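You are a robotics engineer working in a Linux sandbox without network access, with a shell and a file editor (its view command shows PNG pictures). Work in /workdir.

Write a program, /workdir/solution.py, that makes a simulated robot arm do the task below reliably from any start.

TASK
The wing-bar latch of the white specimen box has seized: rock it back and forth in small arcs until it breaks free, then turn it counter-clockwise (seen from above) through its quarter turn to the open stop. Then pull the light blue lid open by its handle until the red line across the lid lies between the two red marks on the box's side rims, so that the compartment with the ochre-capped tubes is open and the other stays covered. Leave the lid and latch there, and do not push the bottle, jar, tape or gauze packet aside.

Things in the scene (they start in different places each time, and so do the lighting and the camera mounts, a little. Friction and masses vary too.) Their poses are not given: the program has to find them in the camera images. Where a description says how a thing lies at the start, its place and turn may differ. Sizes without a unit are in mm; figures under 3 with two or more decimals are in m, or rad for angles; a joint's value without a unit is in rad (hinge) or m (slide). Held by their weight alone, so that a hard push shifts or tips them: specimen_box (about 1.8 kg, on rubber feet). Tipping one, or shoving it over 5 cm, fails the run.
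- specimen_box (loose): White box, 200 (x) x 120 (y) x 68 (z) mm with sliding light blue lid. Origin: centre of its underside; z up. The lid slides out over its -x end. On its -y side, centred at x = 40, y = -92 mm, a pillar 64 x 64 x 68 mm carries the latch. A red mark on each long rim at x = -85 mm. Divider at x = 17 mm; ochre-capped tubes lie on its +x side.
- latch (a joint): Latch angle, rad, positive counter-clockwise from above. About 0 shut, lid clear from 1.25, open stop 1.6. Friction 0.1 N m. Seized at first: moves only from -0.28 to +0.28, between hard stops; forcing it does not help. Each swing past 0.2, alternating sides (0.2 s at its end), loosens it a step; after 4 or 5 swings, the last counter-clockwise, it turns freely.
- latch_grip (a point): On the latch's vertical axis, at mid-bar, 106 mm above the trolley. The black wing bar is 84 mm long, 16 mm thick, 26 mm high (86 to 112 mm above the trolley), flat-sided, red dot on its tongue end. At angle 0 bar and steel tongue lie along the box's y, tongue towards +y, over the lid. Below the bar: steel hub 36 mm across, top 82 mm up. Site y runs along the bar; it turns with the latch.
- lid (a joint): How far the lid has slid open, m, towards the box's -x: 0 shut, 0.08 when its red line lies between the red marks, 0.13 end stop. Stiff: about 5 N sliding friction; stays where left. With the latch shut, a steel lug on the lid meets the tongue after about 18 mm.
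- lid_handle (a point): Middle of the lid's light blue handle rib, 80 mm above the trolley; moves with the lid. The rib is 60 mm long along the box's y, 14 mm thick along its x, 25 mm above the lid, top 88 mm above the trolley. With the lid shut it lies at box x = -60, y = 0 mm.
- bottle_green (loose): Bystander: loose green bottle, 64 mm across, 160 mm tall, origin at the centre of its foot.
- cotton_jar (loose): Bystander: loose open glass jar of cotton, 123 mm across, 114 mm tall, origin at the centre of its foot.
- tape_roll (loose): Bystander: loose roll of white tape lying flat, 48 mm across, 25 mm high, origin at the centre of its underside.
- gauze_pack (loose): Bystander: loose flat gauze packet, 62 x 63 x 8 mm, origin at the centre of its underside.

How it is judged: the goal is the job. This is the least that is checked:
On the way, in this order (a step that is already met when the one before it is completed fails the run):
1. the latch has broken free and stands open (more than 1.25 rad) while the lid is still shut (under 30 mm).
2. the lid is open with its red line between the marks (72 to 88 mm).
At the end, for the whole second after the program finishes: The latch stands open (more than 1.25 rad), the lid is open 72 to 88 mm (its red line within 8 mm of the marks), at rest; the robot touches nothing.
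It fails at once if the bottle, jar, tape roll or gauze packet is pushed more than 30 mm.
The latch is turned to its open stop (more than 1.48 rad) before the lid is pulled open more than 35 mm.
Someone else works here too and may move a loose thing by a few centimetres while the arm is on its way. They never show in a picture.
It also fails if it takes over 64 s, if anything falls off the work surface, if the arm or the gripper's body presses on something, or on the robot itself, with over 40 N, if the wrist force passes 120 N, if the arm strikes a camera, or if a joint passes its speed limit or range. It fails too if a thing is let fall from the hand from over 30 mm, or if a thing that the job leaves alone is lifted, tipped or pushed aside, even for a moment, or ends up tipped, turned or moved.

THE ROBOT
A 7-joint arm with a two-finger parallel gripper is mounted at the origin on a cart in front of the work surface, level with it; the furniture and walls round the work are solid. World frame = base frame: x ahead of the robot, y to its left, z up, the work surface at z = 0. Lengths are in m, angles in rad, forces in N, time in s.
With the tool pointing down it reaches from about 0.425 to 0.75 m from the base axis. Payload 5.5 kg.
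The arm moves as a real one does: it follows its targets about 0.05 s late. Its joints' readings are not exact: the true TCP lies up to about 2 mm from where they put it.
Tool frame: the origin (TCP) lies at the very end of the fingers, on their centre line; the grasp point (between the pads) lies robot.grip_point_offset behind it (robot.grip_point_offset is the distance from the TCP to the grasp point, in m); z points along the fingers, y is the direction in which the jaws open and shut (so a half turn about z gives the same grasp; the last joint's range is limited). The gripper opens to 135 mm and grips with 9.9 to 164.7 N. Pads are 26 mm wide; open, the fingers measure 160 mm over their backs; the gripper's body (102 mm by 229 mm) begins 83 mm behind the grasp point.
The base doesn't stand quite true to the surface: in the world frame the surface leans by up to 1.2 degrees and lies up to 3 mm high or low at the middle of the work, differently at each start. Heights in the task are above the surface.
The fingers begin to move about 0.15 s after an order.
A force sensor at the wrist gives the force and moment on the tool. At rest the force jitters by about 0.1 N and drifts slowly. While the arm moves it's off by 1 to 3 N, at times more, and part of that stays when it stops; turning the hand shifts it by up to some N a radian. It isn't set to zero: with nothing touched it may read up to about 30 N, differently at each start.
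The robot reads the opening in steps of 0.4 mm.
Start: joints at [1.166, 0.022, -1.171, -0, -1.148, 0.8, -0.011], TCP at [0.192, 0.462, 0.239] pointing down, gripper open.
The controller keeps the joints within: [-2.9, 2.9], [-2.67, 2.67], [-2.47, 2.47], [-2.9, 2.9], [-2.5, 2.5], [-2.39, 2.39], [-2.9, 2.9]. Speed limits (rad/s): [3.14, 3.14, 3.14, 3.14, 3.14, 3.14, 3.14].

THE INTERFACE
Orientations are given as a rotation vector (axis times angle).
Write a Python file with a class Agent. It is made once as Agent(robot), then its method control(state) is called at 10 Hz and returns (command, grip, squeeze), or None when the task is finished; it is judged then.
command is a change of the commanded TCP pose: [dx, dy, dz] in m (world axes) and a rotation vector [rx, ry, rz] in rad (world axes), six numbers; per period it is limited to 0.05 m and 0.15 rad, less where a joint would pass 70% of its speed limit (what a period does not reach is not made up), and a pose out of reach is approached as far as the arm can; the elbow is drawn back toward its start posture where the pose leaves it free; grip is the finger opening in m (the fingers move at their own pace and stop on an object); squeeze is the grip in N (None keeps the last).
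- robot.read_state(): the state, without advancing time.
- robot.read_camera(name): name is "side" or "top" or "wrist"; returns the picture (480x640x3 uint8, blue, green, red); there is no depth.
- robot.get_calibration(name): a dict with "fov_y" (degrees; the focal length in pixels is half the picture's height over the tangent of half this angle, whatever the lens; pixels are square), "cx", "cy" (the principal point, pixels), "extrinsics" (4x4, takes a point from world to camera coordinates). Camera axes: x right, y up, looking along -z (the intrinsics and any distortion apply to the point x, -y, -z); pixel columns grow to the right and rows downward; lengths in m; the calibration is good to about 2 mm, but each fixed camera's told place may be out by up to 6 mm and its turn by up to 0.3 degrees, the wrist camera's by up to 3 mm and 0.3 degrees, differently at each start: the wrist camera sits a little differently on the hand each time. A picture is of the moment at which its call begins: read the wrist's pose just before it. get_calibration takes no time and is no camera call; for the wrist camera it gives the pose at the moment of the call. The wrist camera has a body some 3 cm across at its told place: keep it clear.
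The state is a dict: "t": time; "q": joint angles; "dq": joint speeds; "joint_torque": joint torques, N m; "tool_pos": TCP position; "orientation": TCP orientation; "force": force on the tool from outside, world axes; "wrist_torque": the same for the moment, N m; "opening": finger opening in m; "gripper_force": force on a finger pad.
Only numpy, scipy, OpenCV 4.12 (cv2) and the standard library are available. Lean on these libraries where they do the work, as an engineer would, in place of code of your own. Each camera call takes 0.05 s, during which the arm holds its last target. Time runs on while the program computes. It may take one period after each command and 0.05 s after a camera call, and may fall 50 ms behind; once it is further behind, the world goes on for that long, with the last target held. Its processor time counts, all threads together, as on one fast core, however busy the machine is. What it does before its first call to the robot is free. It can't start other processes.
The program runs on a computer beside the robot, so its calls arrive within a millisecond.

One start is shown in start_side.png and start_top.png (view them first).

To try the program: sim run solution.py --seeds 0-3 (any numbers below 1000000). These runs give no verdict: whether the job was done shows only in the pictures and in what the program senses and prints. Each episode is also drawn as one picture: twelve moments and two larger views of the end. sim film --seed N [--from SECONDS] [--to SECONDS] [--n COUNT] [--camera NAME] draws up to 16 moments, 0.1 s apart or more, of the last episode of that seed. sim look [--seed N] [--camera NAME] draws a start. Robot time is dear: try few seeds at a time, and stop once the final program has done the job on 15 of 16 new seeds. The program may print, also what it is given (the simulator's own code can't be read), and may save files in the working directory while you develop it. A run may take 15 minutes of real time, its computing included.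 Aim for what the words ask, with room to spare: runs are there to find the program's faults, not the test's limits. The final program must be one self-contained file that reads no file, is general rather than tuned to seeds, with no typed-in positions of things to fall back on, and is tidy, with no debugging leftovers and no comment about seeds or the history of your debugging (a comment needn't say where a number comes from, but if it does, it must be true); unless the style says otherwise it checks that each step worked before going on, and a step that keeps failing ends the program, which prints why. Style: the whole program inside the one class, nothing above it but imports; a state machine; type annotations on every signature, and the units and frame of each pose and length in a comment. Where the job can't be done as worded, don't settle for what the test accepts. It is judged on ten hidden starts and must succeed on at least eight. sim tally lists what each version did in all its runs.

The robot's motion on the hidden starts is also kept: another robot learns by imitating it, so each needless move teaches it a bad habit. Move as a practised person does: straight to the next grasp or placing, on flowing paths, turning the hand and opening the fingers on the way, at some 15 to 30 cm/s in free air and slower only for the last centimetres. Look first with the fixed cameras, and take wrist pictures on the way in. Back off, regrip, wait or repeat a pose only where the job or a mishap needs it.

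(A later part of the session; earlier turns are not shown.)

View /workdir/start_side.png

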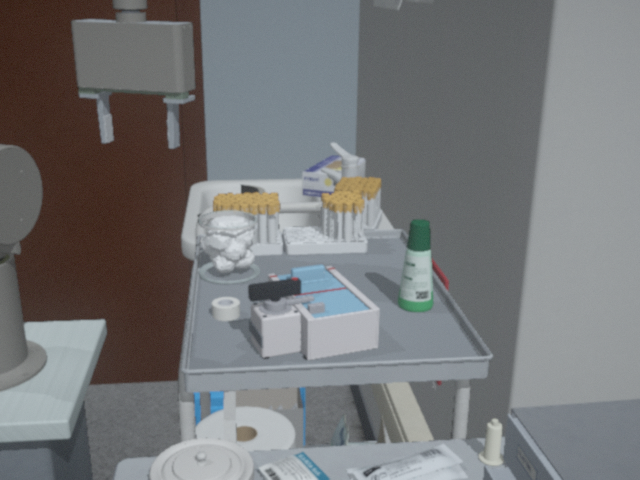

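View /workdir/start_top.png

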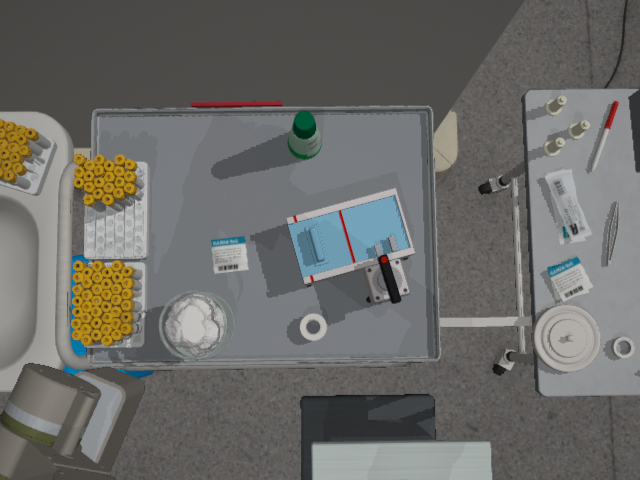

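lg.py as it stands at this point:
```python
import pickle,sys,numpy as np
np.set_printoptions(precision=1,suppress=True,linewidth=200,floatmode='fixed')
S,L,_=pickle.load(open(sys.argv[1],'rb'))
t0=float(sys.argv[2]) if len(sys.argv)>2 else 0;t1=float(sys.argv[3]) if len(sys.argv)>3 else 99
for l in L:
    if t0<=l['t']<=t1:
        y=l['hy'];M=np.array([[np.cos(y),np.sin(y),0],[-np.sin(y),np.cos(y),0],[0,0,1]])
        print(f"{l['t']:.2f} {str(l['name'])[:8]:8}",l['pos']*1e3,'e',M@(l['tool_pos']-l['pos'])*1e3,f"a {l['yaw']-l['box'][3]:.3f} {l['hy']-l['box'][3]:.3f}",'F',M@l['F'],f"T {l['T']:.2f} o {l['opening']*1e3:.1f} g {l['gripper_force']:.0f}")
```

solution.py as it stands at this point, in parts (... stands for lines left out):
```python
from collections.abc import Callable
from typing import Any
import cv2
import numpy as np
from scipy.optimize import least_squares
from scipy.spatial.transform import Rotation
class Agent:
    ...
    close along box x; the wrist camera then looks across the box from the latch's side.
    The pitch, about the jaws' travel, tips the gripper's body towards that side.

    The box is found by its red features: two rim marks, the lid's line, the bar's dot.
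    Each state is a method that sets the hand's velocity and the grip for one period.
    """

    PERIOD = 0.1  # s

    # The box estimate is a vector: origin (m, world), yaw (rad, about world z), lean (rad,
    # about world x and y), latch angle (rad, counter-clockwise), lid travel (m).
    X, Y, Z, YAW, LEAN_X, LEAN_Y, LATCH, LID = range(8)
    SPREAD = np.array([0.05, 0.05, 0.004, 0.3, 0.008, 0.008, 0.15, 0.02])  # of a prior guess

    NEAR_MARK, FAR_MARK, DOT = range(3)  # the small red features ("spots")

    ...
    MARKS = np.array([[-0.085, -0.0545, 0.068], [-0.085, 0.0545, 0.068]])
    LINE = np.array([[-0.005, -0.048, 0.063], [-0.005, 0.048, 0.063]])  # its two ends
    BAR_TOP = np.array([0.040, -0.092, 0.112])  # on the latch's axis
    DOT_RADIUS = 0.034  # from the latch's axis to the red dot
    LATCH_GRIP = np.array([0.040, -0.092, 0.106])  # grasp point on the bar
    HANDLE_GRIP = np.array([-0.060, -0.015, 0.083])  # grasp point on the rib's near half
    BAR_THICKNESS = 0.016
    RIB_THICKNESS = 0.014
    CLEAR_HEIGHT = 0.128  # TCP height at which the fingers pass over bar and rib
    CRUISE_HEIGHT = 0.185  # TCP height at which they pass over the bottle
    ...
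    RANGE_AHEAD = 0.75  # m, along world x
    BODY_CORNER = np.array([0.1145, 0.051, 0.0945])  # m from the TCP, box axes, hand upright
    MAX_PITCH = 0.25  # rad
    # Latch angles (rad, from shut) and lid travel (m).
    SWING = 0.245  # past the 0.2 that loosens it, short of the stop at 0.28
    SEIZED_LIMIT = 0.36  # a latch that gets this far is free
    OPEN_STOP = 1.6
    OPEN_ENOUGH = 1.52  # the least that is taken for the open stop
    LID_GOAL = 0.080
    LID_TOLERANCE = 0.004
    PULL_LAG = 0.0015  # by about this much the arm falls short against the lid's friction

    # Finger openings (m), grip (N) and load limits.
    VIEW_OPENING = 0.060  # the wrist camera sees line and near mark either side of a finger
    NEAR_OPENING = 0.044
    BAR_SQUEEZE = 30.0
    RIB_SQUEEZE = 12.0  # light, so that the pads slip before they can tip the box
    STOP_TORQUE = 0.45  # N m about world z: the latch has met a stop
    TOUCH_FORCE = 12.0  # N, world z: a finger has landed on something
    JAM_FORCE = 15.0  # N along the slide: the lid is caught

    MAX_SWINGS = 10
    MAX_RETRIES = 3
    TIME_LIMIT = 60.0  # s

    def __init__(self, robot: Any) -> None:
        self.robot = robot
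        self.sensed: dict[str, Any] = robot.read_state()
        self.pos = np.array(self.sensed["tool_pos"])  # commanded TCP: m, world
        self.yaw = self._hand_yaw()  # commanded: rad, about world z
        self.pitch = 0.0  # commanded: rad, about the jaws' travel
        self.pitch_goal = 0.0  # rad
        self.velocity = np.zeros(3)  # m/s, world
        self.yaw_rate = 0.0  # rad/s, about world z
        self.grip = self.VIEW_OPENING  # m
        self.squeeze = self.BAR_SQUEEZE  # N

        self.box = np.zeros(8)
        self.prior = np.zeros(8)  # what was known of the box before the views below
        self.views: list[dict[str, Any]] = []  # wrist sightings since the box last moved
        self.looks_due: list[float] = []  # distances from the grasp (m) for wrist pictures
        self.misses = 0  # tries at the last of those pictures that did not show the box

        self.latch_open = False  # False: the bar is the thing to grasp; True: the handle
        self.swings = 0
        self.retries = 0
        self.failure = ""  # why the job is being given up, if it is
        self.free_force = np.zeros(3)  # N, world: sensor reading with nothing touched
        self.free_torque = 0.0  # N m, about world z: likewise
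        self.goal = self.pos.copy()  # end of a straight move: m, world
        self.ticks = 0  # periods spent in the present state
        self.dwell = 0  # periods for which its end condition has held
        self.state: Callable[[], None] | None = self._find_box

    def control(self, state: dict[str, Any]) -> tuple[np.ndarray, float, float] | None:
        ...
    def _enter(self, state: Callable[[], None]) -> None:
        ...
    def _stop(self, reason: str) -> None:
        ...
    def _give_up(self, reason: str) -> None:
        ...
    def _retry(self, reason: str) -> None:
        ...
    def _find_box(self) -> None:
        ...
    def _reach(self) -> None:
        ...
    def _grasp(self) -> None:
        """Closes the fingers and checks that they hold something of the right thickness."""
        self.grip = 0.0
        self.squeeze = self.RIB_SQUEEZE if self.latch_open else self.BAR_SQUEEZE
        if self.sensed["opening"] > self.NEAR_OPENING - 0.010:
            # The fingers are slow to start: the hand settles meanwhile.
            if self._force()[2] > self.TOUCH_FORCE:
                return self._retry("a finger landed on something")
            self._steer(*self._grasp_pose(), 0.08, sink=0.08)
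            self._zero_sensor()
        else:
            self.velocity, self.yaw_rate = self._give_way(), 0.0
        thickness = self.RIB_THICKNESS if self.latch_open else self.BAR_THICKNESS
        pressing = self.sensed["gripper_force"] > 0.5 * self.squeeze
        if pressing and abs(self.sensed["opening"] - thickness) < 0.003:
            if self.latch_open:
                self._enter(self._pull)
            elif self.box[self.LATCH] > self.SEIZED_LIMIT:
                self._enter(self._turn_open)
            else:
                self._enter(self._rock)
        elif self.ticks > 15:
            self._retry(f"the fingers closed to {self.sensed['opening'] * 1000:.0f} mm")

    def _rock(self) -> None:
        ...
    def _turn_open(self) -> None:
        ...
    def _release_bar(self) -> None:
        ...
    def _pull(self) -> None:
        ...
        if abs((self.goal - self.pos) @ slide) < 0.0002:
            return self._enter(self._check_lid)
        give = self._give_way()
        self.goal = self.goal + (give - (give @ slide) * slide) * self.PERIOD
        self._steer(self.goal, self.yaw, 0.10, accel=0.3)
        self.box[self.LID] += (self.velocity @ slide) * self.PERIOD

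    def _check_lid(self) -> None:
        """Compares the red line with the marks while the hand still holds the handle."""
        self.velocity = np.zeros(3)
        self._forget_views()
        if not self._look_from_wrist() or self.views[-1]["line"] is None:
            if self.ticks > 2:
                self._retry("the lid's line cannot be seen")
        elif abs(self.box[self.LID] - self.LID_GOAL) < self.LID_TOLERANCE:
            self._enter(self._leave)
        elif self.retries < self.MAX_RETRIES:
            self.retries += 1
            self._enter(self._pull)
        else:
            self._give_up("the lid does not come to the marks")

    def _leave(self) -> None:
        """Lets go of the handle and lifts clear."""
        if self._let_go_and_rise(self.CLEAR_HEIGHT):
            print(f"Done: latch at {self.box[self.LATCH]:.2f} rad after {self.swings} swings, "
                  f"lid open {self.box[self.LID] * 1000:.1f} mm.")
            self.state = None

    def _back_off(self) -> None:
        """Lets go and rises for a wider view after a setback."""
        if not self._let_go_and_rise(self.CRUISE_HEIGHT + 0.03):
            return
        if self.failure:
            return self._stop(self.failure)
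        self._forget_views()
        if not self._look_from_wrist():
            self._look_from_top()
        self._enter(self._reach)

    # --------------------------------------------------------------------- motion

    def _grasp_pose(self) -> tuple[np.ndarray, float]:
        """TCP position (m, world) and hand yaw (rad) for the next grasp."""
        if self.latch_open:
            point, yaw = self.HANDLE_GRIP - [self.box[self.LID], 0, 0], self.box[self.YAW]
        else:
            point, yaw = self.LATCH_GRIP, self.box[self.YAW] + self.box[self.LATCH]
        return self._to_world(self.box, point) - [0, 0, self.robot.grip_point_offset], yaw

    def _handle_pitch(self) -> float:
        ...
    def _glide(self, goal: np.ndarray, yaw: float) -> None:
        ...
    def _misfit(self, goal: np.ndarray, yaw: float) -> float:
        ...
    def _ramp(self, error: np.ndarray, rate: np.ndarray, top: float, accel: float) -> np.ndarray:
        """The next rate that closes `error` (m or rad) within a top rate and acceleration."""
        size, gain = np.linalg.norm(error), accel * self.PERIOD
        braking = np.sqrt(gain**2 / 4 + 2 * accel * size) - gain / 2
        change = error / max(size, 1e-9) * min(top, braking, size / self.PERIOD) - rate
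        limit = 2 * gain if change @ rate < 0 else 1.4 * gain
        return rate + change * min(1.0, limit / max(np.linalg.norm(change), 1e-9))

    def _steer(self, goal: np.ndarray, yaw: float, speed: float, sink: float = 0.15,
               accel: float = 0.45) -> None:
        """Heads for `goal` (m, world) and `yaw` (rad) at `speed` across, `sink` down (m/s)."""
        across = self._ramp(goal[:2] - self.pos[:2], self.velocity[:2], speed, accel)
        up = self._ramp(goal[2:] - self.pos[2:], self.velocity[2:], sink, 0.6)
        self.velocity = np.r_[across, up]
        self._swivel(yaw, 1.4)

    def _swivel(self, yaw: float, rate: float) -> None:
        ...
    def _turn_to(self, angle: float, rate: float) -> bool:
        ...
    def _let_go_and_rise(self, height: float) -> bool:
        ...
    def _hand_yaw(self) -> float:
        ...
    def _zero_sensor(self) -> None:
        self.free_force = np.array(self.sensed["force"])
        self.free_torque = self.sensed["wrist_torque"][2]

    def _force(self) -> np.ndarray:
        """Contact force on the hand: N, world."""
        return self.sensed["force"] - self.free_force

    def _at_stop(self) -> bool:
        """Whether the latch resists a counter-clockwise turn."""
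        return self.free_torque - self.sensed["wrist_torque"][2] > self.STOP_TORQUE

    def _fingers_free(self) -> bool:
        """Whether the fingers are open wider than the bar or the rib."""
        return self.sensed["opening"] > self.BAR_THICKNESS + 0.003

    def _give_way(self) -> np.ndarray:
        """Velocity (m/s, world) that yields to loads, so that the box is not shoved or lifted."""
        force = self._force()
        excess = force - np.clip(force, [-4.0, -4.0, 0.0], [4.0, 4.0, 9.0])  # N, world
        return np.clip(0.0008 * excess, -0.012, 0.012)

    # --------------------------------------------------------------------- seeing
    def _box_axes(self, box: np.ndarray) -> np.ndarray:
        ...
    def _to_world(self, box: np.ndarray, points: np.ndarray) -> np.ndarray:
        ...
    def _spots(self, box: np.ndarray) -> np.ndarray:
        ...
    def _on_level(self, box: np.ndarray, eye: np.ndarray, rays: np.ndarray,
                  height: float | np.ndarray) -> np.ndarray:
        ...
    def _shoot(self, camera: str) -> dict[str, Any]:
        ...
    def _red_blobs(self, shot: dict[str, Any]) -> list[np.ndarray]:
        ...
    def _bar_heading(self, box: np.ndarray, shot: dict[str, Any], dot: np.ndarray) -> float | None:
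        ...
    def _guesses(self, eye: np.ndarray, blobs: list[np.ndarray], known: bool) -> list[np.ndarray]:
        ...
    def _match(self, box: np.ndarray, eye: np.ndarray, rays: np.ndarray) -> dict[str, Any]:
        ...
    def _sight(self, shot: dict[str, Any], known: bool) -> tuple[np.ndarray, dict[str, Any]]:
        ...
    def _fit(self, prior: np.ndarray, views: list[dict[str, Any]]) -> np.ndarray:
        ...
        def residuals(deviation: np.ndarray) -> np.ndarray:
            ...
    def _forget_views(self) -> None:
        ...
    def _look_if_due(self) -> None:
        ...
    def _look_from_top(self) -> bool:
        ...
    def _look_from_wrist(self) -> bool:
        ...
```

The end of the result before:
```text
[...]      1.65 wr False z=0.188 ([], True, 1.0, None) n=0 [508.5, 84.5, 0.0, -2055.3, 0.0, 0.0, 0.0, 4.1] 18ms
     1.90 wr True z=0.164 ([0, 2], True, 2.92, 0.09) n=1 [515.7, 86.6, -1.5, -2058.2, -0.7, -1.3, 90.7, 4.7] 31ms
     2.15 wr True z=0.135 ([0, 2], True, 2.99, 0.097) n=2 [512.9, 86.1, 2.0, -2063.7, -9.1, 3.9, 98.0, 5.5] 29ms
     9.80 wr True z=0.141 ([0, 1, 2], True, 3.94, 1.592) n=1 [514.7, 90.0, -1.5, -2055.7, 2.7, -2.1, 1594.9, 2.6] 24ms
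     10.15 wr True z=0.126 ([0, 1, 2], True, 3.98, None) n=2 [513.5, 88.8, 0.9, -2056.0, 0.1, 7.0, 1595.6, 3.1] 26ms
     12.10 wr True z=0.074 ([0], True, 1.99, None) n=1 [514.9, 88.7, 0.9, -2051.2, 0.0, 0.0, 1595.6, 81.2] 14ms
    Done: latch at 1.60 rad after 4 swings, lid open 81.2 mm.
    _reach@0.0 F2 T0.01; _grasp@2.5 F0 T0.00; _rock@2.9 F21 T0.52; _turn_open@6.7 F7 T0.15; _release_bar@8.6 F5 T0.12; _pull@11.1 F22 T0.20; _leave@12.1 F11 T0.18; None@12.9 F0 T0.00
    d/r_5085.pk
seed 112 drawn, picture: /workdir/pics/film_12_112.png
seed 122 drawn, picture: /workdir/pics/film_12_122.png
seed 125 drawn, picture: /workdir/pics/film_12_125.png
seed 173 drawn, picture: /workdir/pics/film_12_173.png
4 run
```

```bash
cd /workdir; python3 lg.py d/r_5567.pk 5.5 11.3; echo; python3 lg.py d/r_6377.pk 6.8 9;echo; python3 lg.py d/r_6377.pk 10.9;  python3 - <<'E'
import pickle,numpy as np,cv2
np.set_printoptions(precision=2,suppress=True,linewidth=200)
for f in ('d/r_5567.pk','d/r_6377.pk'):
    S,L,_=pickle.load(open(f,'rb'))
    print([(round(l['q'][6],1),round(float(l['wrist_torque'][2]),2)) for l in L if l['name'] in('_reach','_grasp')][::2])
    print(np.array([l['q'] for l in L]).min(0),np.array([l['q'] for l in L]).max(0))
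cv2.imwrite('m.png',np.hstack([cv2.resize(s[2][60:300,100:420],None,fx=2,fy=2) for s in S[-3:]]))
E
```

View /workdir/m.png

View /workdir/pics/film_12_173.png

```text
5.50 _rock    [457.7 170.1  93.9] e [-0.5  1.0  0.5] a -0.196 -0.225 F [-1.7  0.6 -6.3] T -0.08 o 15.8 g 30
5.60 _rock    [457.7 170.1  93.4] e [-0.3  1.0  1.0] a -0.098 -0.149 F [-3.7  1.8 -4.8] T -0.12 o 15.8 g 30
5.70 _rock    [457.7 170.1  93.0] e [-0.2  1.0  1.4] a 0.012 -0.045 F [-3.7  2.6 -1.4] T -0.16 o 15.8 g 30
5.80 _rock    [457.8 170.1  92.9] e [0.1 1.0 1.5] a 0.122 0.065 F [-2.1  4.2 -0.3] T -0.18 o 15.8 g 30
5.90 _rock    [457.8 170.1  92.9] e [0.2 0.9 1.5] a 0.199 0.156 F [-0.4  4.0  0.6] T -0.20 o 15.8 g 30
6.00 _rock    [457.8 170.1  92.9] e [0.3 0.9 1.5] a 0.241 0.214 F [1.0 3.9 1.3] T -0.20 o 15.8 g 30
6.10 _rock    [457.8 170.1  92.9] e [0.3 0.9 1.5] a 0.245 0.236 F [1.3 3.8 1.6] T -0.20 o 15.8 g 30
6.20 _rock    [457.8 170.1  92.9] e [0.3 0.9 1.4] a 0.245 0.240 F [0.2 4.2 8.0] T -0.20 o 15.8 g 30
6.30 _rock    [457.8 170.1  92.9] e [0.3 0.9 1.4] a 0.245 0.240 F [0.1 4.3 8.3] T -0.20 o 15.8 g 30
6.40 _turn_op [457.8 170.1  92.9] e [0.3 0.9 1.4] a 0.245 0.240 F [0.2 4.3 8.5] T -0.19 o 15.8 g 30
6.50 _turn_op [457.8 170.1  92.9] e [0.4 0.9 1.4] a 0.275 0.257 F [0.7 4.4 8.0] T -0.21 o 15.8 g 30
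6.60 _turn_op [457.8 170.1  92.9] e [0.4 0.9 1.4] a 0.305 0.286 F [1.1 4.6 8.8] T -0.23 o 15.8 g 30
6.70 _turn_op [457.8 170.1  92.9] e [0.4 0.8 1.4] a 0.335 0.317 F [2.1 4.9 8.8] T -0.24 o 15.8 g 30
6.80 _turn_op [457.8 170.1  92.9] e [0.5 0.8 1.4] a 0.395 0.363 F [3.1 4.7 9.1] T -0.27 o 15.8 g 30
6.90 _turn_op [457.8 170.1  92.9] e [0.6 0.7 1.4] a 0.504 0.451 F [5.6 4.9 9.7] T -0.31 o 15.8 g 30
7.00 _turn_op [457.8 169.8  93.0] e [0.4 0.6 1.3] a 0.614 0.560 F [ 7.4  3.7 10.5] T -0.32 o 15.8 g 30
7.10 _turn_op [457.8 169.5  93.1] e [0.2 0.4 1.3] a 0.724 0.670 F [7.7 7.5 5.7] T -0.37 o 15.8 g 30
7.20 _turn_op [458.0 169.1  93.1] e [-0.0  0.1  1.3] a 0.834 0.781 F [7.2 5.9 5.5] T -0.38 o 15.8 g 30
7.30 _turn_op [458.2 168.9  93.1] e [-0.3  0.0  1.3] a 0.944 0.892 F [8.2 3.8 7.2] T -0.41 o 15.8 g 30
7.40 _turn_op [458.2 168.6  93.1] e [-0.6  0.1  1.3] a 1.054 1.002 F [10.7  3.0  7.5] T -0.45 o 15.8 g 30
7.50 _back_of [458.3 168.1  93.1] e [-1.0  0.2  1.3] a 1.164 1.113 F [10.6  1.8  9.2] T -0.46 o 15.8 g 30
7.60 _back_of [458.3 168.1  93.1] e [-1.0  0.2  1.3] a 1.164 1.162 F [11.1  0.6  8.4] T -0.42 o 15.8 g 30
7.70 _back_of [458.3 168.1  93.1] e [-1.2 -0.0  1.0] a 1.164 1.164 F [1.4 0.1 0.2] T -0.32 o 20.4 g 0
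7.80 _back_of [458.3 168.1 101.5] e [-1.3 -1.7 -6.4] a 1.164 1.164 F [-0.5 -1.0 -1.4] T -0.31 o 37.3 g 0
7.90 _back_of [458.3 168.1 116.5] e [ -1.3  -1.3 -10.0] a 1.164 1.165 F [ 0.2  0.2 -0.4] T -0.32 o 43.4 g 0
8.00 _back_of [458.3 168.1 131.5] e [-1.2 -0.5 -8.0] a 1.164 1.165 F [-0.4  0.2  0.1] T -0.32 o 43.7 g 0
8.10 _back_of [458.3 168.1 146.5] e [-1.2  0.1 -6.8] a 1.164 1.165 F [0.0 0.3 0.1] T -0.33 o 44.1 g 0
8.20 _back_of [458.3 168.1 161.5] e [-1.2  0.3 -6.4] a 1.164 1.166 F [-0.1  0.5  0.3] T -0.32 o 44.1 g 0
8.30 _back_of [458.3 168.1 176.5] e [-1.2  0.4 -6.1] a 1.164 1.166 F [ 0.4  0.6 -0.4] T -0.33 o 44.1 g 0
8.40 _back_of [458.3 168.1 191.5] e [-1.2  0.5 -5.2] a 1.164 1.166 F [-0.4  0.4 -0.0] T -0.31 o 44.1 g 0
8.50 _back_of [458.3 168.1 205.0] e [-1.2  0.7 -3.2] a 1.164 1.166 F [ 0.3  0.2 -0.1] T -0.32 o 44.1 g 0
8.60 _reach   [458.3 168.1 212.5] e [-1.2  1.0  1.1] a 1.173 1.175 F [0.0 0.0 0.0] T 0.00 o 44.1 g 0
8.80 _reach   [455.0 169.6 201.5] e [1.4 0.5 9.5] a 1.174 1.174 F [0.0 0.0 0.0] T 0.00 o 44.1 g 0
8.90 _reach   [455.0 169.6 186.5] e [ 1.3 -2.1  8.3] a 1.175 1.175 F [0.0 0.0 0.0] T 0.00 o 48.3 g 0
9.05 _reach   [455.2 169.8 171.5] e [ 1.4 -3.5  7.3] a 1.174 1.173 F [0.0 0.0 0.0] T 0.00 o 59.6 g 0
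9.15 _reach   [455.2 169.8 156.5] e [ 1.4 -3.0  7.0] a 1.172 1.170 F [0.0 0.0 0.0] T 0.00 o 59.9 g 0
9.30 _reach   [457.1 171.0 141.5] e [ 1.4 -2.9  8.1] a 1.171 1.169 F [0.0 0.0 0.0] T 0.00 o 59.9 g 0
9.40 _reach   [457.1 171.0 126.5] e [0.8 0.4 9.7] a 1.171 1.170 F [-0.0  0.7 -0.5] T 0.00 o 55.8 g 0
9.50 _reach   [457.1 171.0 111.5] e [0.3 0.5 9.9] a 1.171 1.170 F [-0.7 -0.4 -0.0] T -0.00 o 45.6 g 0
9.60 _reach   [457.1 171.0  98.7] e [0.0 0.5 8.0] a 1.171 1.171 F [-0.0  0.7 -1.8] T -0.00 o 44.1 g 0
9.70 _grasp   [457.1 171.0  92.0] e [-0.2  0.2  4.2] a 1.171 1.171 F [0.0 0.0 0.0] T 0.00 o 44.1 g 0
9.80 _grasp   [457.1 171.0  91.6] e [-0.3  0.1  0.8] a 1.171 1.171 F [0.0 0.0 0.0] T 0.00 o 44.1 g 0
9.90 _grasp   [457.1 171.0  91.6] e [-0.3  0.2  0.7] a 1.171 1.171 F [0.0 0.0 0.0] T 0.00 o 39.6 g 0
10.00 _grasp   [457.1 171.0  91.6] e [-0.3  0.2  0.6] a 1.171 1.171 F [-0.1  0.0  0.1] T 0.00 o 22.2 g 0
10.10 _turn_op [457.1 171.0  91.6] e [-0.4  0.3  0.6] a 1.171 1.171 F [-4.5 -0.0  0.5] T -0.09 o 15.8 g 30
10.20 _turn_op [457.1 171.0  91.6] e [-0.4  0.3  0.6] a 1.220 1.194 F [-3.1  0.2  0.0] T -0.10 o 15.8 g 30
10.30 _turn_op [457.1 171.0  91.6] e [-0.3  0.3  0.6] a 1.318 1.270 F [-1.2 -0.1  0.5] T -0.11 o 15.8 g 30
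10.40 _turn_op [457.1 171.0  91.6] e [-0.3  0.3  0.6] a 1.421 1.371 F [ 1.5 -0.1 -0.4] T -0.13 o 15.8 g 30
10.50 _turn_op [457.1 171.0  91.6] e [-0.2  0.4  0.6] a 1.486 1.452 F [ 3.8 -0.5 -1.1] T -0.13 o 15.8 g 30
10.60 _turn_op [457.1 171.0  91.5] e [-0.1  0.4  0.7] a 1.528 1.505 F [ 4.1 -2.7 -0.9] T -0.14 o 15.8 g 30
10.70 _turn_op [457.1 170.9  91.4] e [-0.2  0.5  0.8] a 1.553 1.538 F [ 5.0 -3.4 -0.9] T -0.13 o 15.8 g 30
10.80 _turn_op [457.1 170.8  91.3] e [-0.2  0.6  0.8] a 1.578 1.563 F [ 5.1 -4.3 -1.1] T -0.12 o 15.8 g 30
10.90 _turn_op [457.1 170.5  91.3] e [-0.4  0.8  0.9] a 1.603 1.589 F [ 5.0 -2.8 -1.5] T -0.13 o 15.8 g 30
11.00 _release [457.1 170.4  91.1] e [-0.5  0.8  1.0] a 1.615 1.606 F [ 4.8 -3.3  0.1] T -0.46 o 15.8 g 30
11.10 _release [457.1 170.4  91.1] e [-0.5  0.9  1.0] a 1.615 1.610 F [ 3.5 -4.8  6.4] T -0.62 o 15.8 g 30
11.20 _reach   [457.1 170.4  91.1] e [-0.4  1.1  1.0] a 1.615 1.613 F [0.0 0.0 0.0] T 0.00 o 20.4 g 0
11.30 _reach   [457.1 170.4  99.5] e [-0.1  1.7 -6.8] a 1.615 1.614 F [0.0 0.0 0.0] T 0.00 o 37.7 g 0

6.80 _rock    [542.6  70.3  95.4] e [ 1.3  1.0 -0.5] a 0.245 0.239 F [-9.1 -1.2  7.7] T -0.03 o 15.8 g 30
6.90 _rock    [542.6  70.8  95.4] e [ 1.8  1.1 -0.5] a 0.245 0.239 F [-9.0 -1.2  7.7] T -0.03 o 15.8 g 30
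7.00 _turn_op [542.6  71.2  95.4] e [ 2.2  1.1 -0.5] a 0.245 0.239 F [-9.1 -1.3  7.6] T -0.02 o 15.8 g 30
7.10 _turn_op [542.6  71.6  95.4] e [ 2.5  1.0 -0.5] a 0.275 0.254 F [-5.9 -0.9  7.4] T -0.03 o 15.8 g 30
7.20 _turn_op [542.6  71.7  95.4] e [ 2.6  1.0 -0.5] a 0.305 0.283 F [-3.9 -2.5  7.8] T -0.02 o 15.8 g 30
7.30 _turn_op [542.6  71.7  95.4] e [ 2.6  0.9 -0.5] a 0.335 0.313 F [-5.2 -2.4  8.2] T -0.01 o 15.8 g 30
7.40 _turn_op [542.6  71.8  95.4] e [ 2.6  0.8 -0.5] a 0.395 0.360 F [-6.2 -2.1  7.9] T 0.03 o 15.8 g 30
7.50 _turn_op [542.6  72.0  95.4] e [ 2.7  0.5 -0.5] a 0.504 0.448 F [-7.2 -1.2  7.6] T 0.04 o 15.8 g 30
7.60 _turn_op [542.6  72.2  95.4] e [ 2.7  0.2 -0.5] a 0.614 0.556 F [-7.0 -1.3  8.8] T 0.08 o 15.8 g 30
7.70 _turn_op [542.6  72.4  95.4] e [ 2.7 -0.1 -0.5] a 0.724 0.666 F [-7.6 -2.3  8.6] T 0.11 o 15.8 g 30
7.80 _turn_op [542.5  72.6  95.4] e [ 2.6 -0.4 -0.5] a 0.834 0.777 F [-8.8 -2.8  9.8] T 0.14 o 15.8 g 30
7.90 _turn_op [542.3  72.8  95.5] e [ 2.6 -0.6 -0.6] a 0.944 0.887 F [-9.7 -3.8 11.7] T 0.17 o 15.8 g 30
8.00 _turn_op [541.9  72.9  95.7] e [ 2.7 -0.6 -0.8] a 1.054 0.997 F [-12.0  -4.0  13.7] T 0.18 o 15.8 g 30
8.10 _turn_op [541.3  73.1  96.1] e [ 2.9 -0.6 -1.2] a 1.164 1.106 F [-13.6  -6.8  15.2] T 0.22 o 15.8 g 30
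8.20 _turn_op [540.5  73.1  96.6] e [ 3.4 -0.4 -1.7] a 1.274 1.216 F [-12.5  -4.8  23.3] T 0.23 o 15.8 g 30
8.30 _turn_op [539.8  73.1  97.7] e [ 4.0 -0.5 -2.8] a 1.384 1.326 F [-9.8 -1.1 14.0] T 0.26 o 15.8 g 30
8.40 _turn_op [539.4  73.1  98.1] e [ 4.1 -0.7 -3.2] a 1.463 1.419 F [-9.5  3.7  9.7] T 0.29 o 15.8 g 30
8.50 _turn_op [539.1  73.3  98.2] e [ 4.2 -1.0 -3.2] a 1.513 1.482 F [-5.1  0.8  8.2] T 0.30 o 15.8 g 30
8.60 _turn_op [539.1  73.3  98.2] e [ 4.1 -1.2 -3.2] a 1.544 1.521 F [-4.8  0.6  7.8] T 0.30 o 15.8 g 30
8.70 _turn_op [539.1  73.3  98.2] e [ 4.0 -1.3 -3.2] a 1.569 1.549 F [-4.9  1.0  7.8] T 0.31 o 15.8 g 30
8.80 _turn_op [539.0  73.3  98.2] e [ 4.0 -1.4 -3.2] a 1.594 1.574 F [-5.2  1.1  8.0] T 0.31 o 15.8 g 30
8.90 _release [539.0  73.3  98.2] e [ 3.9 -1.5 -3.2] a 1.615 1.597 F [-5.4  1.7  8.6] T 0.31 o 15.8 g 30
9.00 _release [539.0  73.3  98.2] e [ 3.9 -1.5 -3.2] a 1.615 1.606 F [-5.1  2.1  8.1] T 0.15 o 15.8 g 30

10.90 _reach   [645.2 150.6  83.7] e [ 0.6 -1.1 13.4] a 0.000 0.019 F [ 0.5  0.2 -0.2] T -0.15 o 44.1 g 0
11.00 _reach   [645.2 150.6  75.7] e [ 0.2 -0.3 12.8] a 0.000 0.003 F [0.9 1.3 0.9] T -0.16 o 44.1 g 0
11.10 _grasp   [645.2 150.6  74.4] e [-0.0  0.0  6.3] a 0.000 0.001 F [0.0 0.0 0.0] T 0.00 o 44.1 g 0
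11.20 _grasp   [645.2 150.6  74.4] e [ 0.0 -0.1  3.7] a 0.000 0.001 F [0.0 0.0 0.0] T 0.00 o 44.1 g 0
11.30 _grasp   [645.2 150.6  74.4] e [-0.0  0.1  2.5] a 0.000 0.000 F [0.0 0.0 0.0] T 0.00 o 39.6 g 0
11.40 _grasp   [645.2 150.6  74.4] e [-0.0  0.1  1.6] a 0.000 0.000 F [-0.4  0.2 -0.1] T 0.01 o 22.2 g 0
11.50 _pull    [645.2 150.6  74.4] e [-0.0  0.0  1.4] a 0.000 0.000 F [4.0 2.0 5.4] T 0.07 o 13.9 g 12
11.60 _pull    [646.8 156.3  74.4] e [ 3.4 -0.2 -0.1] a 0.000 -0.001 F [ 5.9 -0.1 20.3] T 0.11 o 13.9 g 12
11.70 _pull    [649.5 166.0  75.3] e [ 5.0  0.1 -2.0] a 0.000 -0.001 F [ 5.9 -3.6 19.2] T 0.09 o 13.9 g 12
11.80 _pull    [652.2 175.6  76.1] e [ 4.7  0.1 -2.7] a 0.000 -0.000 F [ 5.9 -1.4 12.7] T 0.07 o 13.9 g 12
11.90 _pull    [654.9 185.2  76.4] e [ 4.6  0.1 -3.0] a 0.000 -0.000 F [ 6.0 -0.8 10.5] T 0.07 o 13.9 g 12
12.00 _pull    [657.6 194.8  76.5] e [ 4.7  0.2 -3.1] a 0.000 -0.000 F [ 6.3 -0.2  9.6] T 0.07 o 13.9 g 12
12.10 _pull    [660.3 204.5  76.6] e [ 4.7  0.2 -3.1] a 0.000 -0.000 F [6.6 0.2 9.8] T 0.07 o 13.9 g 12
12.20 _pull    [663.0 214.0  76.6] e [ 4.6  0.2 -3.1] a 0.000 -0.000 F [ 6.2 -0.7  9.4] T 0.08 o 13.9 g 12
12.30 _pull    [664.9 220.7  76.7] e [ 3.0  0.2 -3.1] a 0.000 0.000 F [ 5.6 -0.4  9.7] T 0.05 o 13.9 g 12
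12.40 _pull    [666.0 224.5  76.7] e [ 1.5  0.1 -3.2] a 0.000 0.000 F [ 5.5 -0.0  9.0] T 0.04 o 13.9 g 12
12.50 _pull    [666.2 225.1  76.7] e [-0.2  0.1 -3.2] a -0.001 -0.000 F [ 4.7 -0.5  9.0] T 0.03 o 13.9 g 12
12.65 _pull    [665.1 221.0  76.7] e [-4.5  0.1 -3.2] a -0.001 -0.000 F [ 4.7 -0.6  9.3] T 0.04 o 13.9 g 12
12.75 _pull    [664.7 219.5  76.8] e [-6.0  0.0 -3.3] a -0.002 -0.001 F [-3.7  3.9 13.3] T -0.01 o 13.9 g 12
12.90 _pull    [663.6 215.5  77.1] e [-8.9  0.0 -3.5] a -0.002 0.001 F [-6.3  0.6 11.1] T -0.14 o 13.9 g 12
13.00 _leave   [663.1 213.5  77.3] e [-8.1  0.0 -3.7] a 0.003 0.006 F [-5.4  0.6 10.7] T -0.16 o 13.9 g 12
13.15 _leave   [663.1 213.5  77.3] e [-7.1  0.0 -3.7] a 0.003 0.006 F [-5.3  0.8 10.7] T -0.14 o 13.9 g 12
13.25 _leave   [663.1 213.5  77.3] e [-6.4 -0.7 -4.4] a 0.003 0.006 F [-0.1 -0.7  0.1] T 0.01 o 18.5 g 0
13.35 _leave   [663.1 213.5  77.3] e [-4.5 -1.6 -4.9] a 0.003 0.006 F [-0.5 -0.5 -0.1] T 0.03 o 35.8 g 0
13.45 _leave   [663.1 213.5  85.7] e [ -3.0  -1.0 -10.4] a 0.003 0.005 F [-1.0  1.2 -2.1] T 0.01 o 43.0 g 0
13.55 _leave   [663.1 213.5 100.7] e [ -1.3  -1.2 -12.8] a 0.003 0.003 F [-0.3 -0.7 -0.4] T 0.02 o 43.7 g 0
13.65 _leave   [663.1 213.5 115.1] e [-0.9 -0.2 -8.8] a 0.003 0.003 F [-0.7 -0.2  0.7] T 0.01 o 44.1 g 0
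13.75 _leave   [663.1 213.5 123.5] e [-0.9  0.5 -3.6] a 0.003 0.002 F [-0.6  0.4  1.0] T 0.00 o 44.1 g 0
13.85 None     [663.1 213.5 125.1] e [-0.7  0.6  0.1] a 0.003 0.002 F [-0.9  0.1  0.6] T 0.01 o 44.1 g 0
[(np.float64(-0.0), -0.3), (np.float64(0.1), -0.32), (np.float64(0.2), -0.35), (np.float64(0.4), -0.33), (np.float64(0.6), -0.3), (np.float64(0.8), -0.24), (np.float64(0.9), -0.17), (np.float64(1.1), -0.1), (np.float64(1.2), -0.04), (np.float64(1.2), -0.01), (np.float64(1.2), 0.01), (np.float64(1.2), -0.01), (np.float64(1.2), -0.0), (np.float64(-0.0), -0.32), (np.float64(-0.0), -0.33), (np.float64(-0.0), -0.32), (np.float64(-0.0), -0.32), (np.float64(-0.0), -0.33), (np.float64(-0.0), -0.33), (np.float64(-0.0), -0.33), (np.float64(-0.5), -0.35), (np.float64(-0.5), -0.34), (np.float64(-0.4), -0.35), (np.float64(-0.1), -0.32), (np.float64(0.1), -0.31), (np.float64(0.4), -0.24), (np.float64(0.8), -0.16), (np.float64(1.1), -0.07), (np.float64(1.2), -0.03), (np.float64(1.2), -0.02), (np.float64(1.2), -0.02)]
[ 0.32 -0.05 -1.51 -0.15 -1.15  0.54 -0.48] [ 1.17  0.49 -0.94  0.02 -0.86  0.8   1.37]
[(np.float64(-0.0), 0.35), (np.float64(0.1), 0.34), (np.float64(0.2), 0.29), (np.float64(0.4), 0.22), (np.float64(0.6), 0.13), (np.float64(0.8), 0.04), (np.float64(0.9), -0.03), (np.float64(0.8), -0.05), (np.float64(0.7), -0.04), (np.float64(0.6), -0.07), (np.float64(0.5), -0.05), (np.float64(0.5), -0.07), (np.float64(0.4), -0.07), (np.float64(0.4), -0.06), (np.float64(0.4), -0.06), (np.float64(0.4), -0.07), (np.float64(-1.2), 0.37), (np.float64(-1.2), 0.38), (np.float64(-1.1), 0.35), (np.float64(-0.8), 0.33), (np.float64(-0.5), 0.28), (np.float64(-0.2), 0.18), (np.float64(0.1), 0.09), (np.float64(0.3), -0.0), (np.float64(0.5), -0.06), (np.float64(0.5), -0.07), (np.float64(0.5), -0.07)]
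[ 0.12  0.02 -1.35 -0.   -1.15  0.61 -1.22] [ 1.17  0.6  -0.8   0.   -0.83  0.92  0.85]
```

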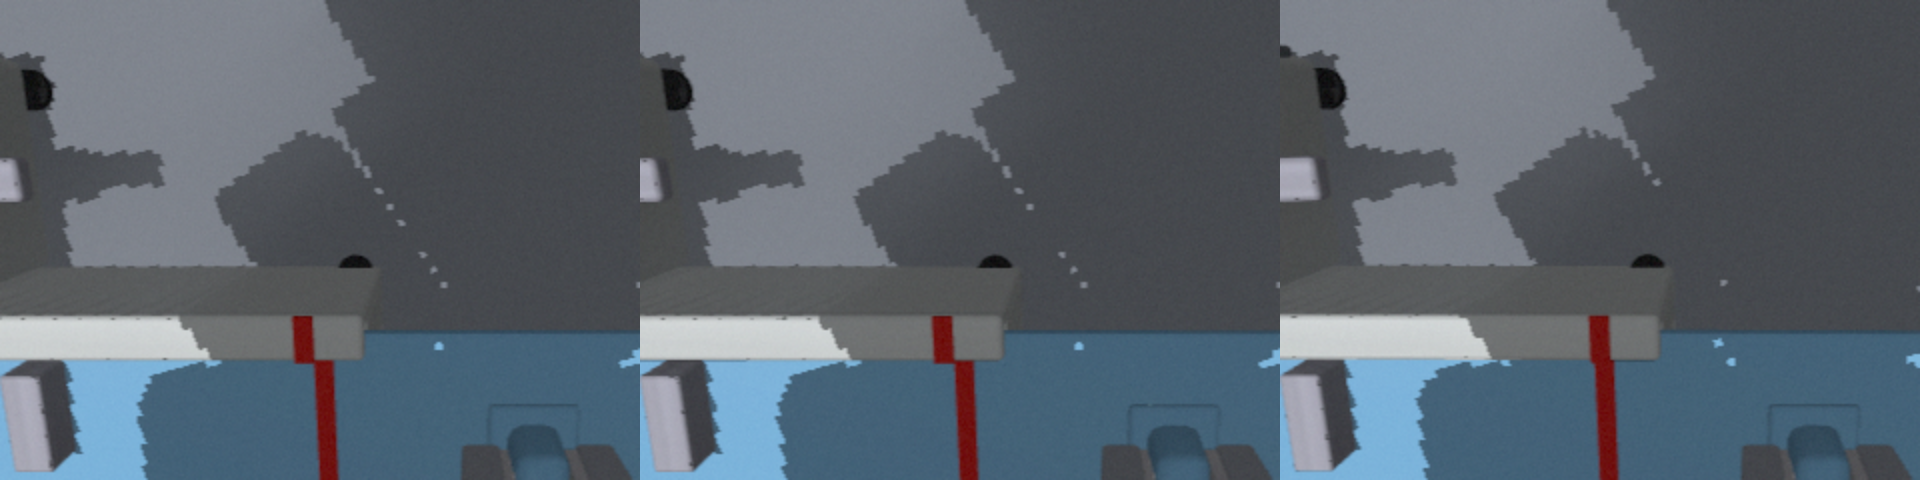

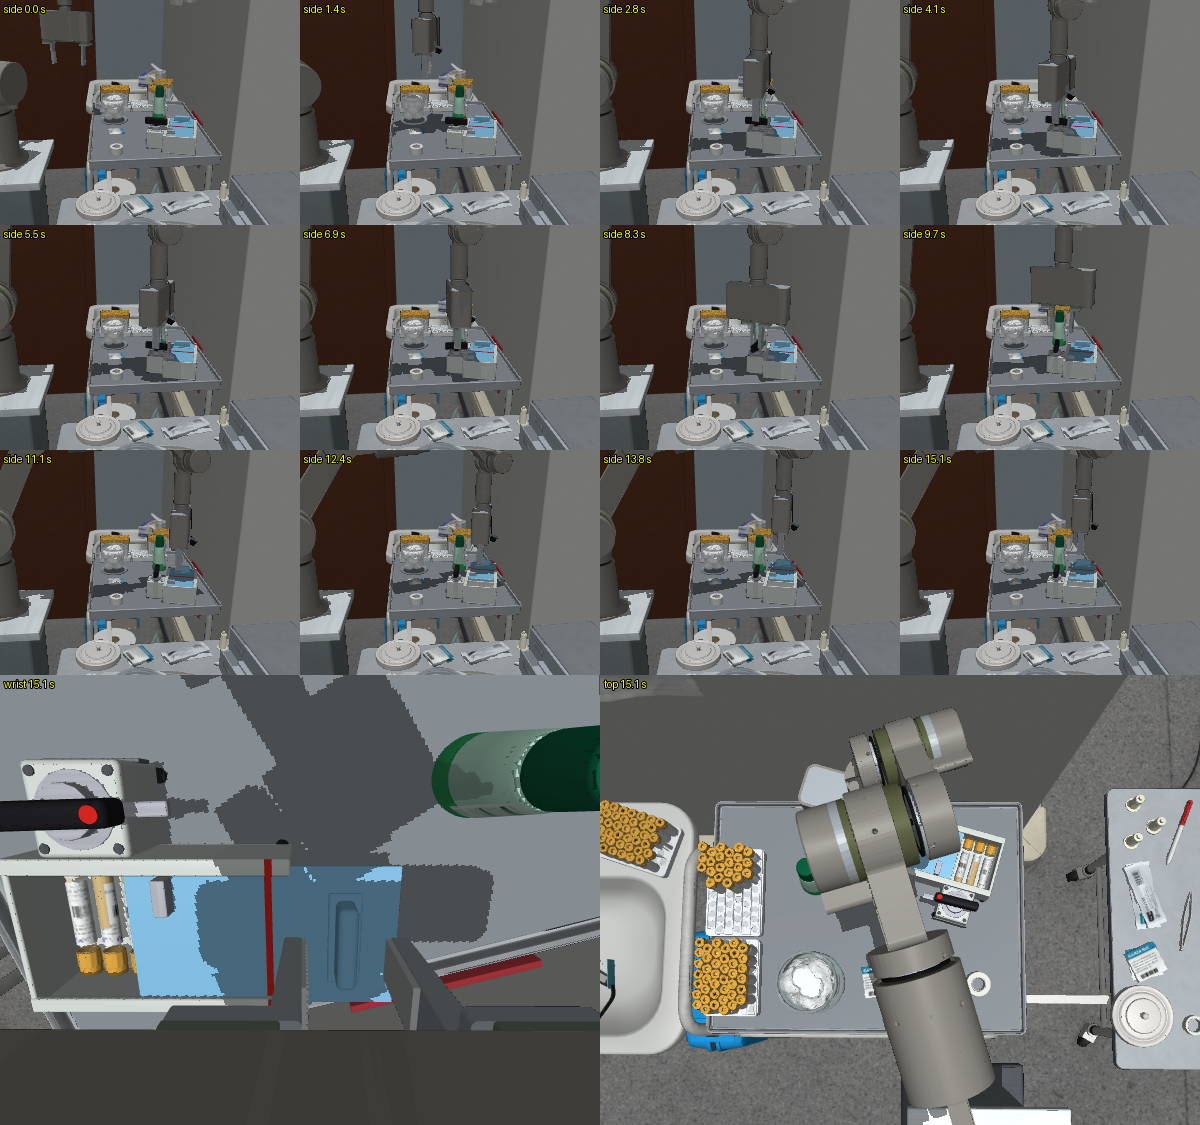

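```bash
cd /workdir; python3 - <<'E'
import re
s=open('/workdir/solution.py').read()
def rep(a,b):
    global s
    assert s.count(a)==1,(s.count(a),a)
    s=s.replace(a,b)
def meth(name,new):
    global s
    m=re.search(r'    def '+name+r'\(.*?(?=\n    def |\n    # -----|\Z)',s,re.S);assert m,name
    s=s[:m.start()]+new.strip('\n')+'\n'+s[m.end():]
rep("STOP_TORQUE = 0.45  # N m about world z: the latch has met a stop","STOP_TORQUE = 0.3  # N m about world z: a sudden rise by this much is a stop\n    TORQUE_DRIFT = 0.5  # N m per rad: the most that turning the hand shifts the reading")
rep("    PULL_LAG = 0.0015  # by about this much the arm falls short against the lid's friction\n","")
rep("    PERIOD = 0.1  # s\n","    PERIOD = 0.1  # s\n    ARM_LAG = 0.05  # s\n")
rep("        self.free_torque = 0.0  # N m, about world z: likewise\n","        self.free_torque = 0.0  # N m, about world z: reading while the latch turns freely\n")
rep("        self.goal = self.pos.copy()  # end of a straight move: m, world\n","        self.goal = self.pos.copy()  # TCP at the end of a pull or a lift: m, world\n        self.pull_way = 1.0  # +1 while the lid is being opened, -1 while it is eased back\n")
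rep("""        self.free_force = np.array(self.sensed["force"])
        self.free_torque = self.sensed["wrist_torque"][2]
""","""        self.free_force = np.array(self.sensed["force"])
""")
meth('_at_stop','''
    def _at_stop(self) -> bool:
        """Whether a counter-clockwise turn has met a stop; follows the sensor's slow drift."""
        torque = self.sensed["wrist_torque"][2]  # N m, about world z
        if self.ticks == 1:
            self.free_torque = torque
        drift = self.TORQUE_DRIFT * abs(self.yaw_rate) * self.PERIOD
        self.free_torque += np.clip(torque - self.free_torque, -drift, drift)
        return self.free_torque - torque > self.STOP_TORQUE
''')
rep("""            if self.latch_open:
                self._enter(self._pull)""","""            if self.latch_open:
                self._enter(self._check_lid)""")
rep("        self.swings = 0\n","        self.swings = 0\n        self.pulls = 0\n")
rep("    MAX_SWINGS = 10\n","    MAX_SWINGS = 10\n    MAX_PULLS = 4\n")
meth('_pull','''
    def _check_lid(self) -> None:
        """With the handle held, compares the red line with the marks, before and after a pull."""
        self.velocity = np.zeros(3)
        self._forget_views()
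        if not self._look_from_wrist() or self.views[-1]["line"] is None:
            if self.ticks > 2:
                self._retry("the lid's line cannot be seen")
        elif self.box[self.LATCH] < self.OPEN_ENOUGH and self.pulls == 0:
            self.latch_open = False
            self._retry("the latch is short of its open stop")
        elif abs(self.box[self.LID] - self.LID_GOAL) < self.LID_TOLERANCE:
            self._enter(self._leave)
        elif self.pulls < self.MAX_PULLS:
            self._enter(self._pull)
        else:
            self._give_up("the lid does not come to the marks")

    def _PULL(self) -> None:
        """Slides the lid towards the marks, going by the hand's measured travel."""
        slide = -np.array([np.cos(self.box[self.YAW]), np.sin(self.box[self.YAW]), 0.0])  # world
        if self.ticks == 1:
            travel = self.LID_GOAL - self.box[self.LID]  # m
            self.goal, self.pull_way = self.sensed["tool_pos"] + travel * slide, np.sign(travel)
            self.pulls += 1
        self.box[self.LID] = self.LID_GOAL - (self.goal - self.sensed["tool_pos"]) @ slide
        to_go = self.LID_GOAL - self.box[self.LID] - self.ARM_LAG * (self.velocity @ slide)  # m
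        self.dwell = self.dwell + 1 if abs(self._force() @ slide) > self.JAM_FORCE else 0
        if self.dwell > 1 or self.ticks > 40:
            self._retry("the lid is caught")
        elif self.pull_way * to_go < 0.001:
            self._enter(self._check_lid)
        else:
            along = self._ramp(to_go * slide, (self.velocity @ slide) * slide, 0.10, 0.3)
            give = self._give_way()
            self.velocity = along + give - (give @ slide) * slide
''')
i=s.rindex("    def _check_lid(");j=s.index("    def _leave(");s=s[:i]+s[j:]
s=s.replace("_PULL(","_pull(")
rep("""    def _steer(self, goal: np.ndarray, yaw: float, speed: float, sink: float = 0.15,
               accel: float = 0.45) -> None:""","    def _steer(self, goal: np.ndarray, yaw: float, speed: float, sink: float = 0.15) -> None:")
rep("self.velocity[:2], speed, accel)","self.velocity[:2], speed, 0.45)")
rep("""        if not self._look_from_wrist():
            self._look_from_top()
""","""        if not self._look_from_wrist():
            self._look_from_top()
""")
open('/workdir/solution.py','w').write(s)
E
cat solution.py wrap.py > dev.py; sim run dev.py --seeds 112,164,173
```

```text
seed 112: ran (14.0 s)
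  peaks (forces smoothed over 0.04 s; joint_speed as a share of its limit): {'wrist_N': 22.03, 'joint_speed': 0.54}
  printed:
     0.00 top True z=0.238 ([0, 1, 2], True, 3.91, None) n=0 [556.7, 138.0, 0.0, -2350.7, 0.0, 0.0, 0.0, 3.7] 23ms
     1.55 wr False z=0.187 ([], True, 1.0, None) n=0 [556.7, 138.0, 0.0, -2350.7, 0.0, 0.0, 0.0, 3.7] 9ms
     1.80 wr True z=0.160 ([0, 2], True, 2.95, -0.093) n=1 [554.6, 134.1, -1.4, -2346.3, -1.1, 0.5, -92.5, 4.3] 25ms
     1.95 wr True z=0.145 ([0, 2], True, 2.96, -0.091) n=2 [554.7, 133.6, -1.5, -2352.4, -0.7, -1.8, -88.9, 4.5] 30ms
     9.50 wr True z=0.138 ([0, 2], True, 2.97, None) n=1 [552.9, 133.8, 1.0, -2357.7, 2.5, -1.6, 1623.6, 3.9] 31ms
     9.85 wr True z=0.129 ([0, 1, 2], True, 3.99, None) n=2 [553.1, 134.0, 0.3, -2361.5, 3.2, -3.3, 1626.4, 3.8] 33ms
     10.90 wr True z=0.072 ([0, 2], True, 2.99, None) n=1 [554.1, 133.2, 0.4, -2354.8, 0.1, -0.0, 1624.6, 5.8] 29ms
     11.85 wr True z=0.074 ([0], True, 1.98, None) n=1 [554.8, 134.0, 0.4, -2355.8, -0.0, 0.0, 1624.6, 76.2] 14ms
    Done: latch at 1.62 rad after 4 swings, lid open 76.2 mm.
    _reach@0.0 F2 T0.43; _grasp@2.4 F1 T0.45; _rock@2.8 F22 T0.53; _turn_open@6.4 F15 T0.01; _release_bar@8.3 F7 T0.66; _pull@10.9 F21 T0.51; _leave@11.8 F11 T0.46; None@12.7 F1 T0.43
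    d/r_5567.pk
seed 164: ran (14.3 s)
  peaks (forces smoothed over 0.04 s; joint_speed as a share of its limit): {'wrist_N': 21.83, 'joint_speed': 0.52}
  printed:
     0.00 top True z=0.238 ([0, 1, 2], True, 3.93, None) n=0 [601.7, 94.4, 0.0, -2078.9, 0.0, 0.0, 0.0, 7.2] 28ms
     1.75 wr True z=0.191 ([0], True, 2.0, None) n=1 [604.1, 99.2, -0.0, -2076.0, -0.0, 0.0, -0.0, 7.5] 14ms
     2.10 wr True z=0.158 ([0, 2], True, 2.95, -0.061) n=2 [601.1, 99.2, 2.2, -2089.0, -4.4, -0.2, -58.4, 8.5] 27ms
     2.25 wr True z=0.143 ([0, 2], True, 2.99, -0.069) n=3 [601.5, 99.3, 1.3, -2088.6, -5.1, -1.4, -63.5, 8.3] 31ms
     9.80 wr True z=0.141 ([0, 2], True, 2.97, None) n=1 [600.0, 104.4, 3.1, -2079.2, 1.9, -0.5, 1613.9, 3.0] 27ms
     10.15 wr True z=0.131 ([0, 1, 2], True, 3.94, None) n=2 [598.1, 104.6, 2.0, -2083.9, 7.4, 14.2, 1616.7, 3.4] 31ms
     11.20 wr True z=0.074 ([0, 2], True, 3.0, None) n=1 [600.1, 103.0, 3.2, -2074.5, 0.6, 0.1, 1585.7, 6.4] 29ms
     12.15 wr True z=0.076 ([0, 2], True, 2.92, None) n=1 [603.0, 100.6, -2.9, -2084.5, -1.6, -1.3, 1605.0, 77.3] 22ms
    Done: latch at 1.61 rad after 4 swings, lid open 77.3 mm.
    _reach@0.0 F3 T0.19; _grasp@2.7 F0 T0.21; _rock@3.1 F19 T0.35; _turn_open@6.8 F10 T0.01; _release_bar@8.7 F15 T0.06; _pull@11.2 F22 T0.09; _leave@12.2 F10 T0.18; None@13.0 F1 T0.18
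    d/r_6017.pk
seed 173: ran (14.6 s)
  peaks (forces smoothed over 0.04 s; joint_speed as a share of its limit): {'wrist_N': 28.77, 'joint_speed': 0.51}
  printed:
     0.00 top True z=0.238 ([0, 1, 2], True, 3.96, None) n=0 [637.7, 79.9, 0.0, -1845.4, 0.0, 0.0, 0.0, 4.9] 19ms
     1.95 wr True z=0.191 ([0, 2], True, 2.95, -0.028) n=1 [641.7, 83.2, 2.5, -1847.5, 3.0, -1.5, -28.7, 5.5] 23ms
     2.30 wr True z=0.164 ([0, 2], True, 2.99, -0.032) n=2 [642.7, 83.6, 1.3, -1844.7, 8.9, -4.6, -32.6, 5.2] 25ms
     2.45 wr True z=0.149 ([0, 2], True, 2.99, -0.035) n=3 [643.1, 83.8, 1.1, -1843.0, 10.7, -7.2, -34.5, 5.0] 29ms
     10.10 wr True z=0.140 ([0, 2], True, 2.98, 1.597) n=1 [642.3, 84.8, 4.6, -1839.8, 3.5, -0.2, 1596.7, 4.2] 25ms
     10.45 wr True z=0.133 ([0, 1], True, 2.95, None) n=2 [642.2, 85.6, 2.3, -1843.1, 9.1, 2.7, 1602.0, 4.1] 16ms
     11.50 wr True z=0.074 ([0, 2], True, 2.99, 1.602) n=1 [644.1, 83.7, 3.9, -1839.4, 0.9, 0.6, 1601.5, 7.3] 33ms
     12.45 wr True z=0.077 ([0, 2], True, 2.93, None) n=1 [645.9, 81.7, -1.4, -1848.6, -1.2, -1.5, 1620.7, 78.4] 24ms
    Done: latch at 1.62 rad after 4 swings, lid open 78.4 mm.
    _reach@0.0 F2 T0.35; _grasp@2.9 F1 T0.32; _rock@3.3 F15 T0.37; _turn_open@7.0 F27 T0.00; _release_bar@8.9 F10 T0.15; _pull@11.5 F22 T0.26; _leave@12.4 F10 T0.33; None@13.3 F1 T0.30
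    d/r_6377.pk
seed 112 drawn, picture: /workdir/pics/film_15_112.png
seed 164 drawn, picture: /workdir/pics/film_15_164.png
seed 173 drawn, picture: /workdir/pics/film_15_173.png
3 run
```

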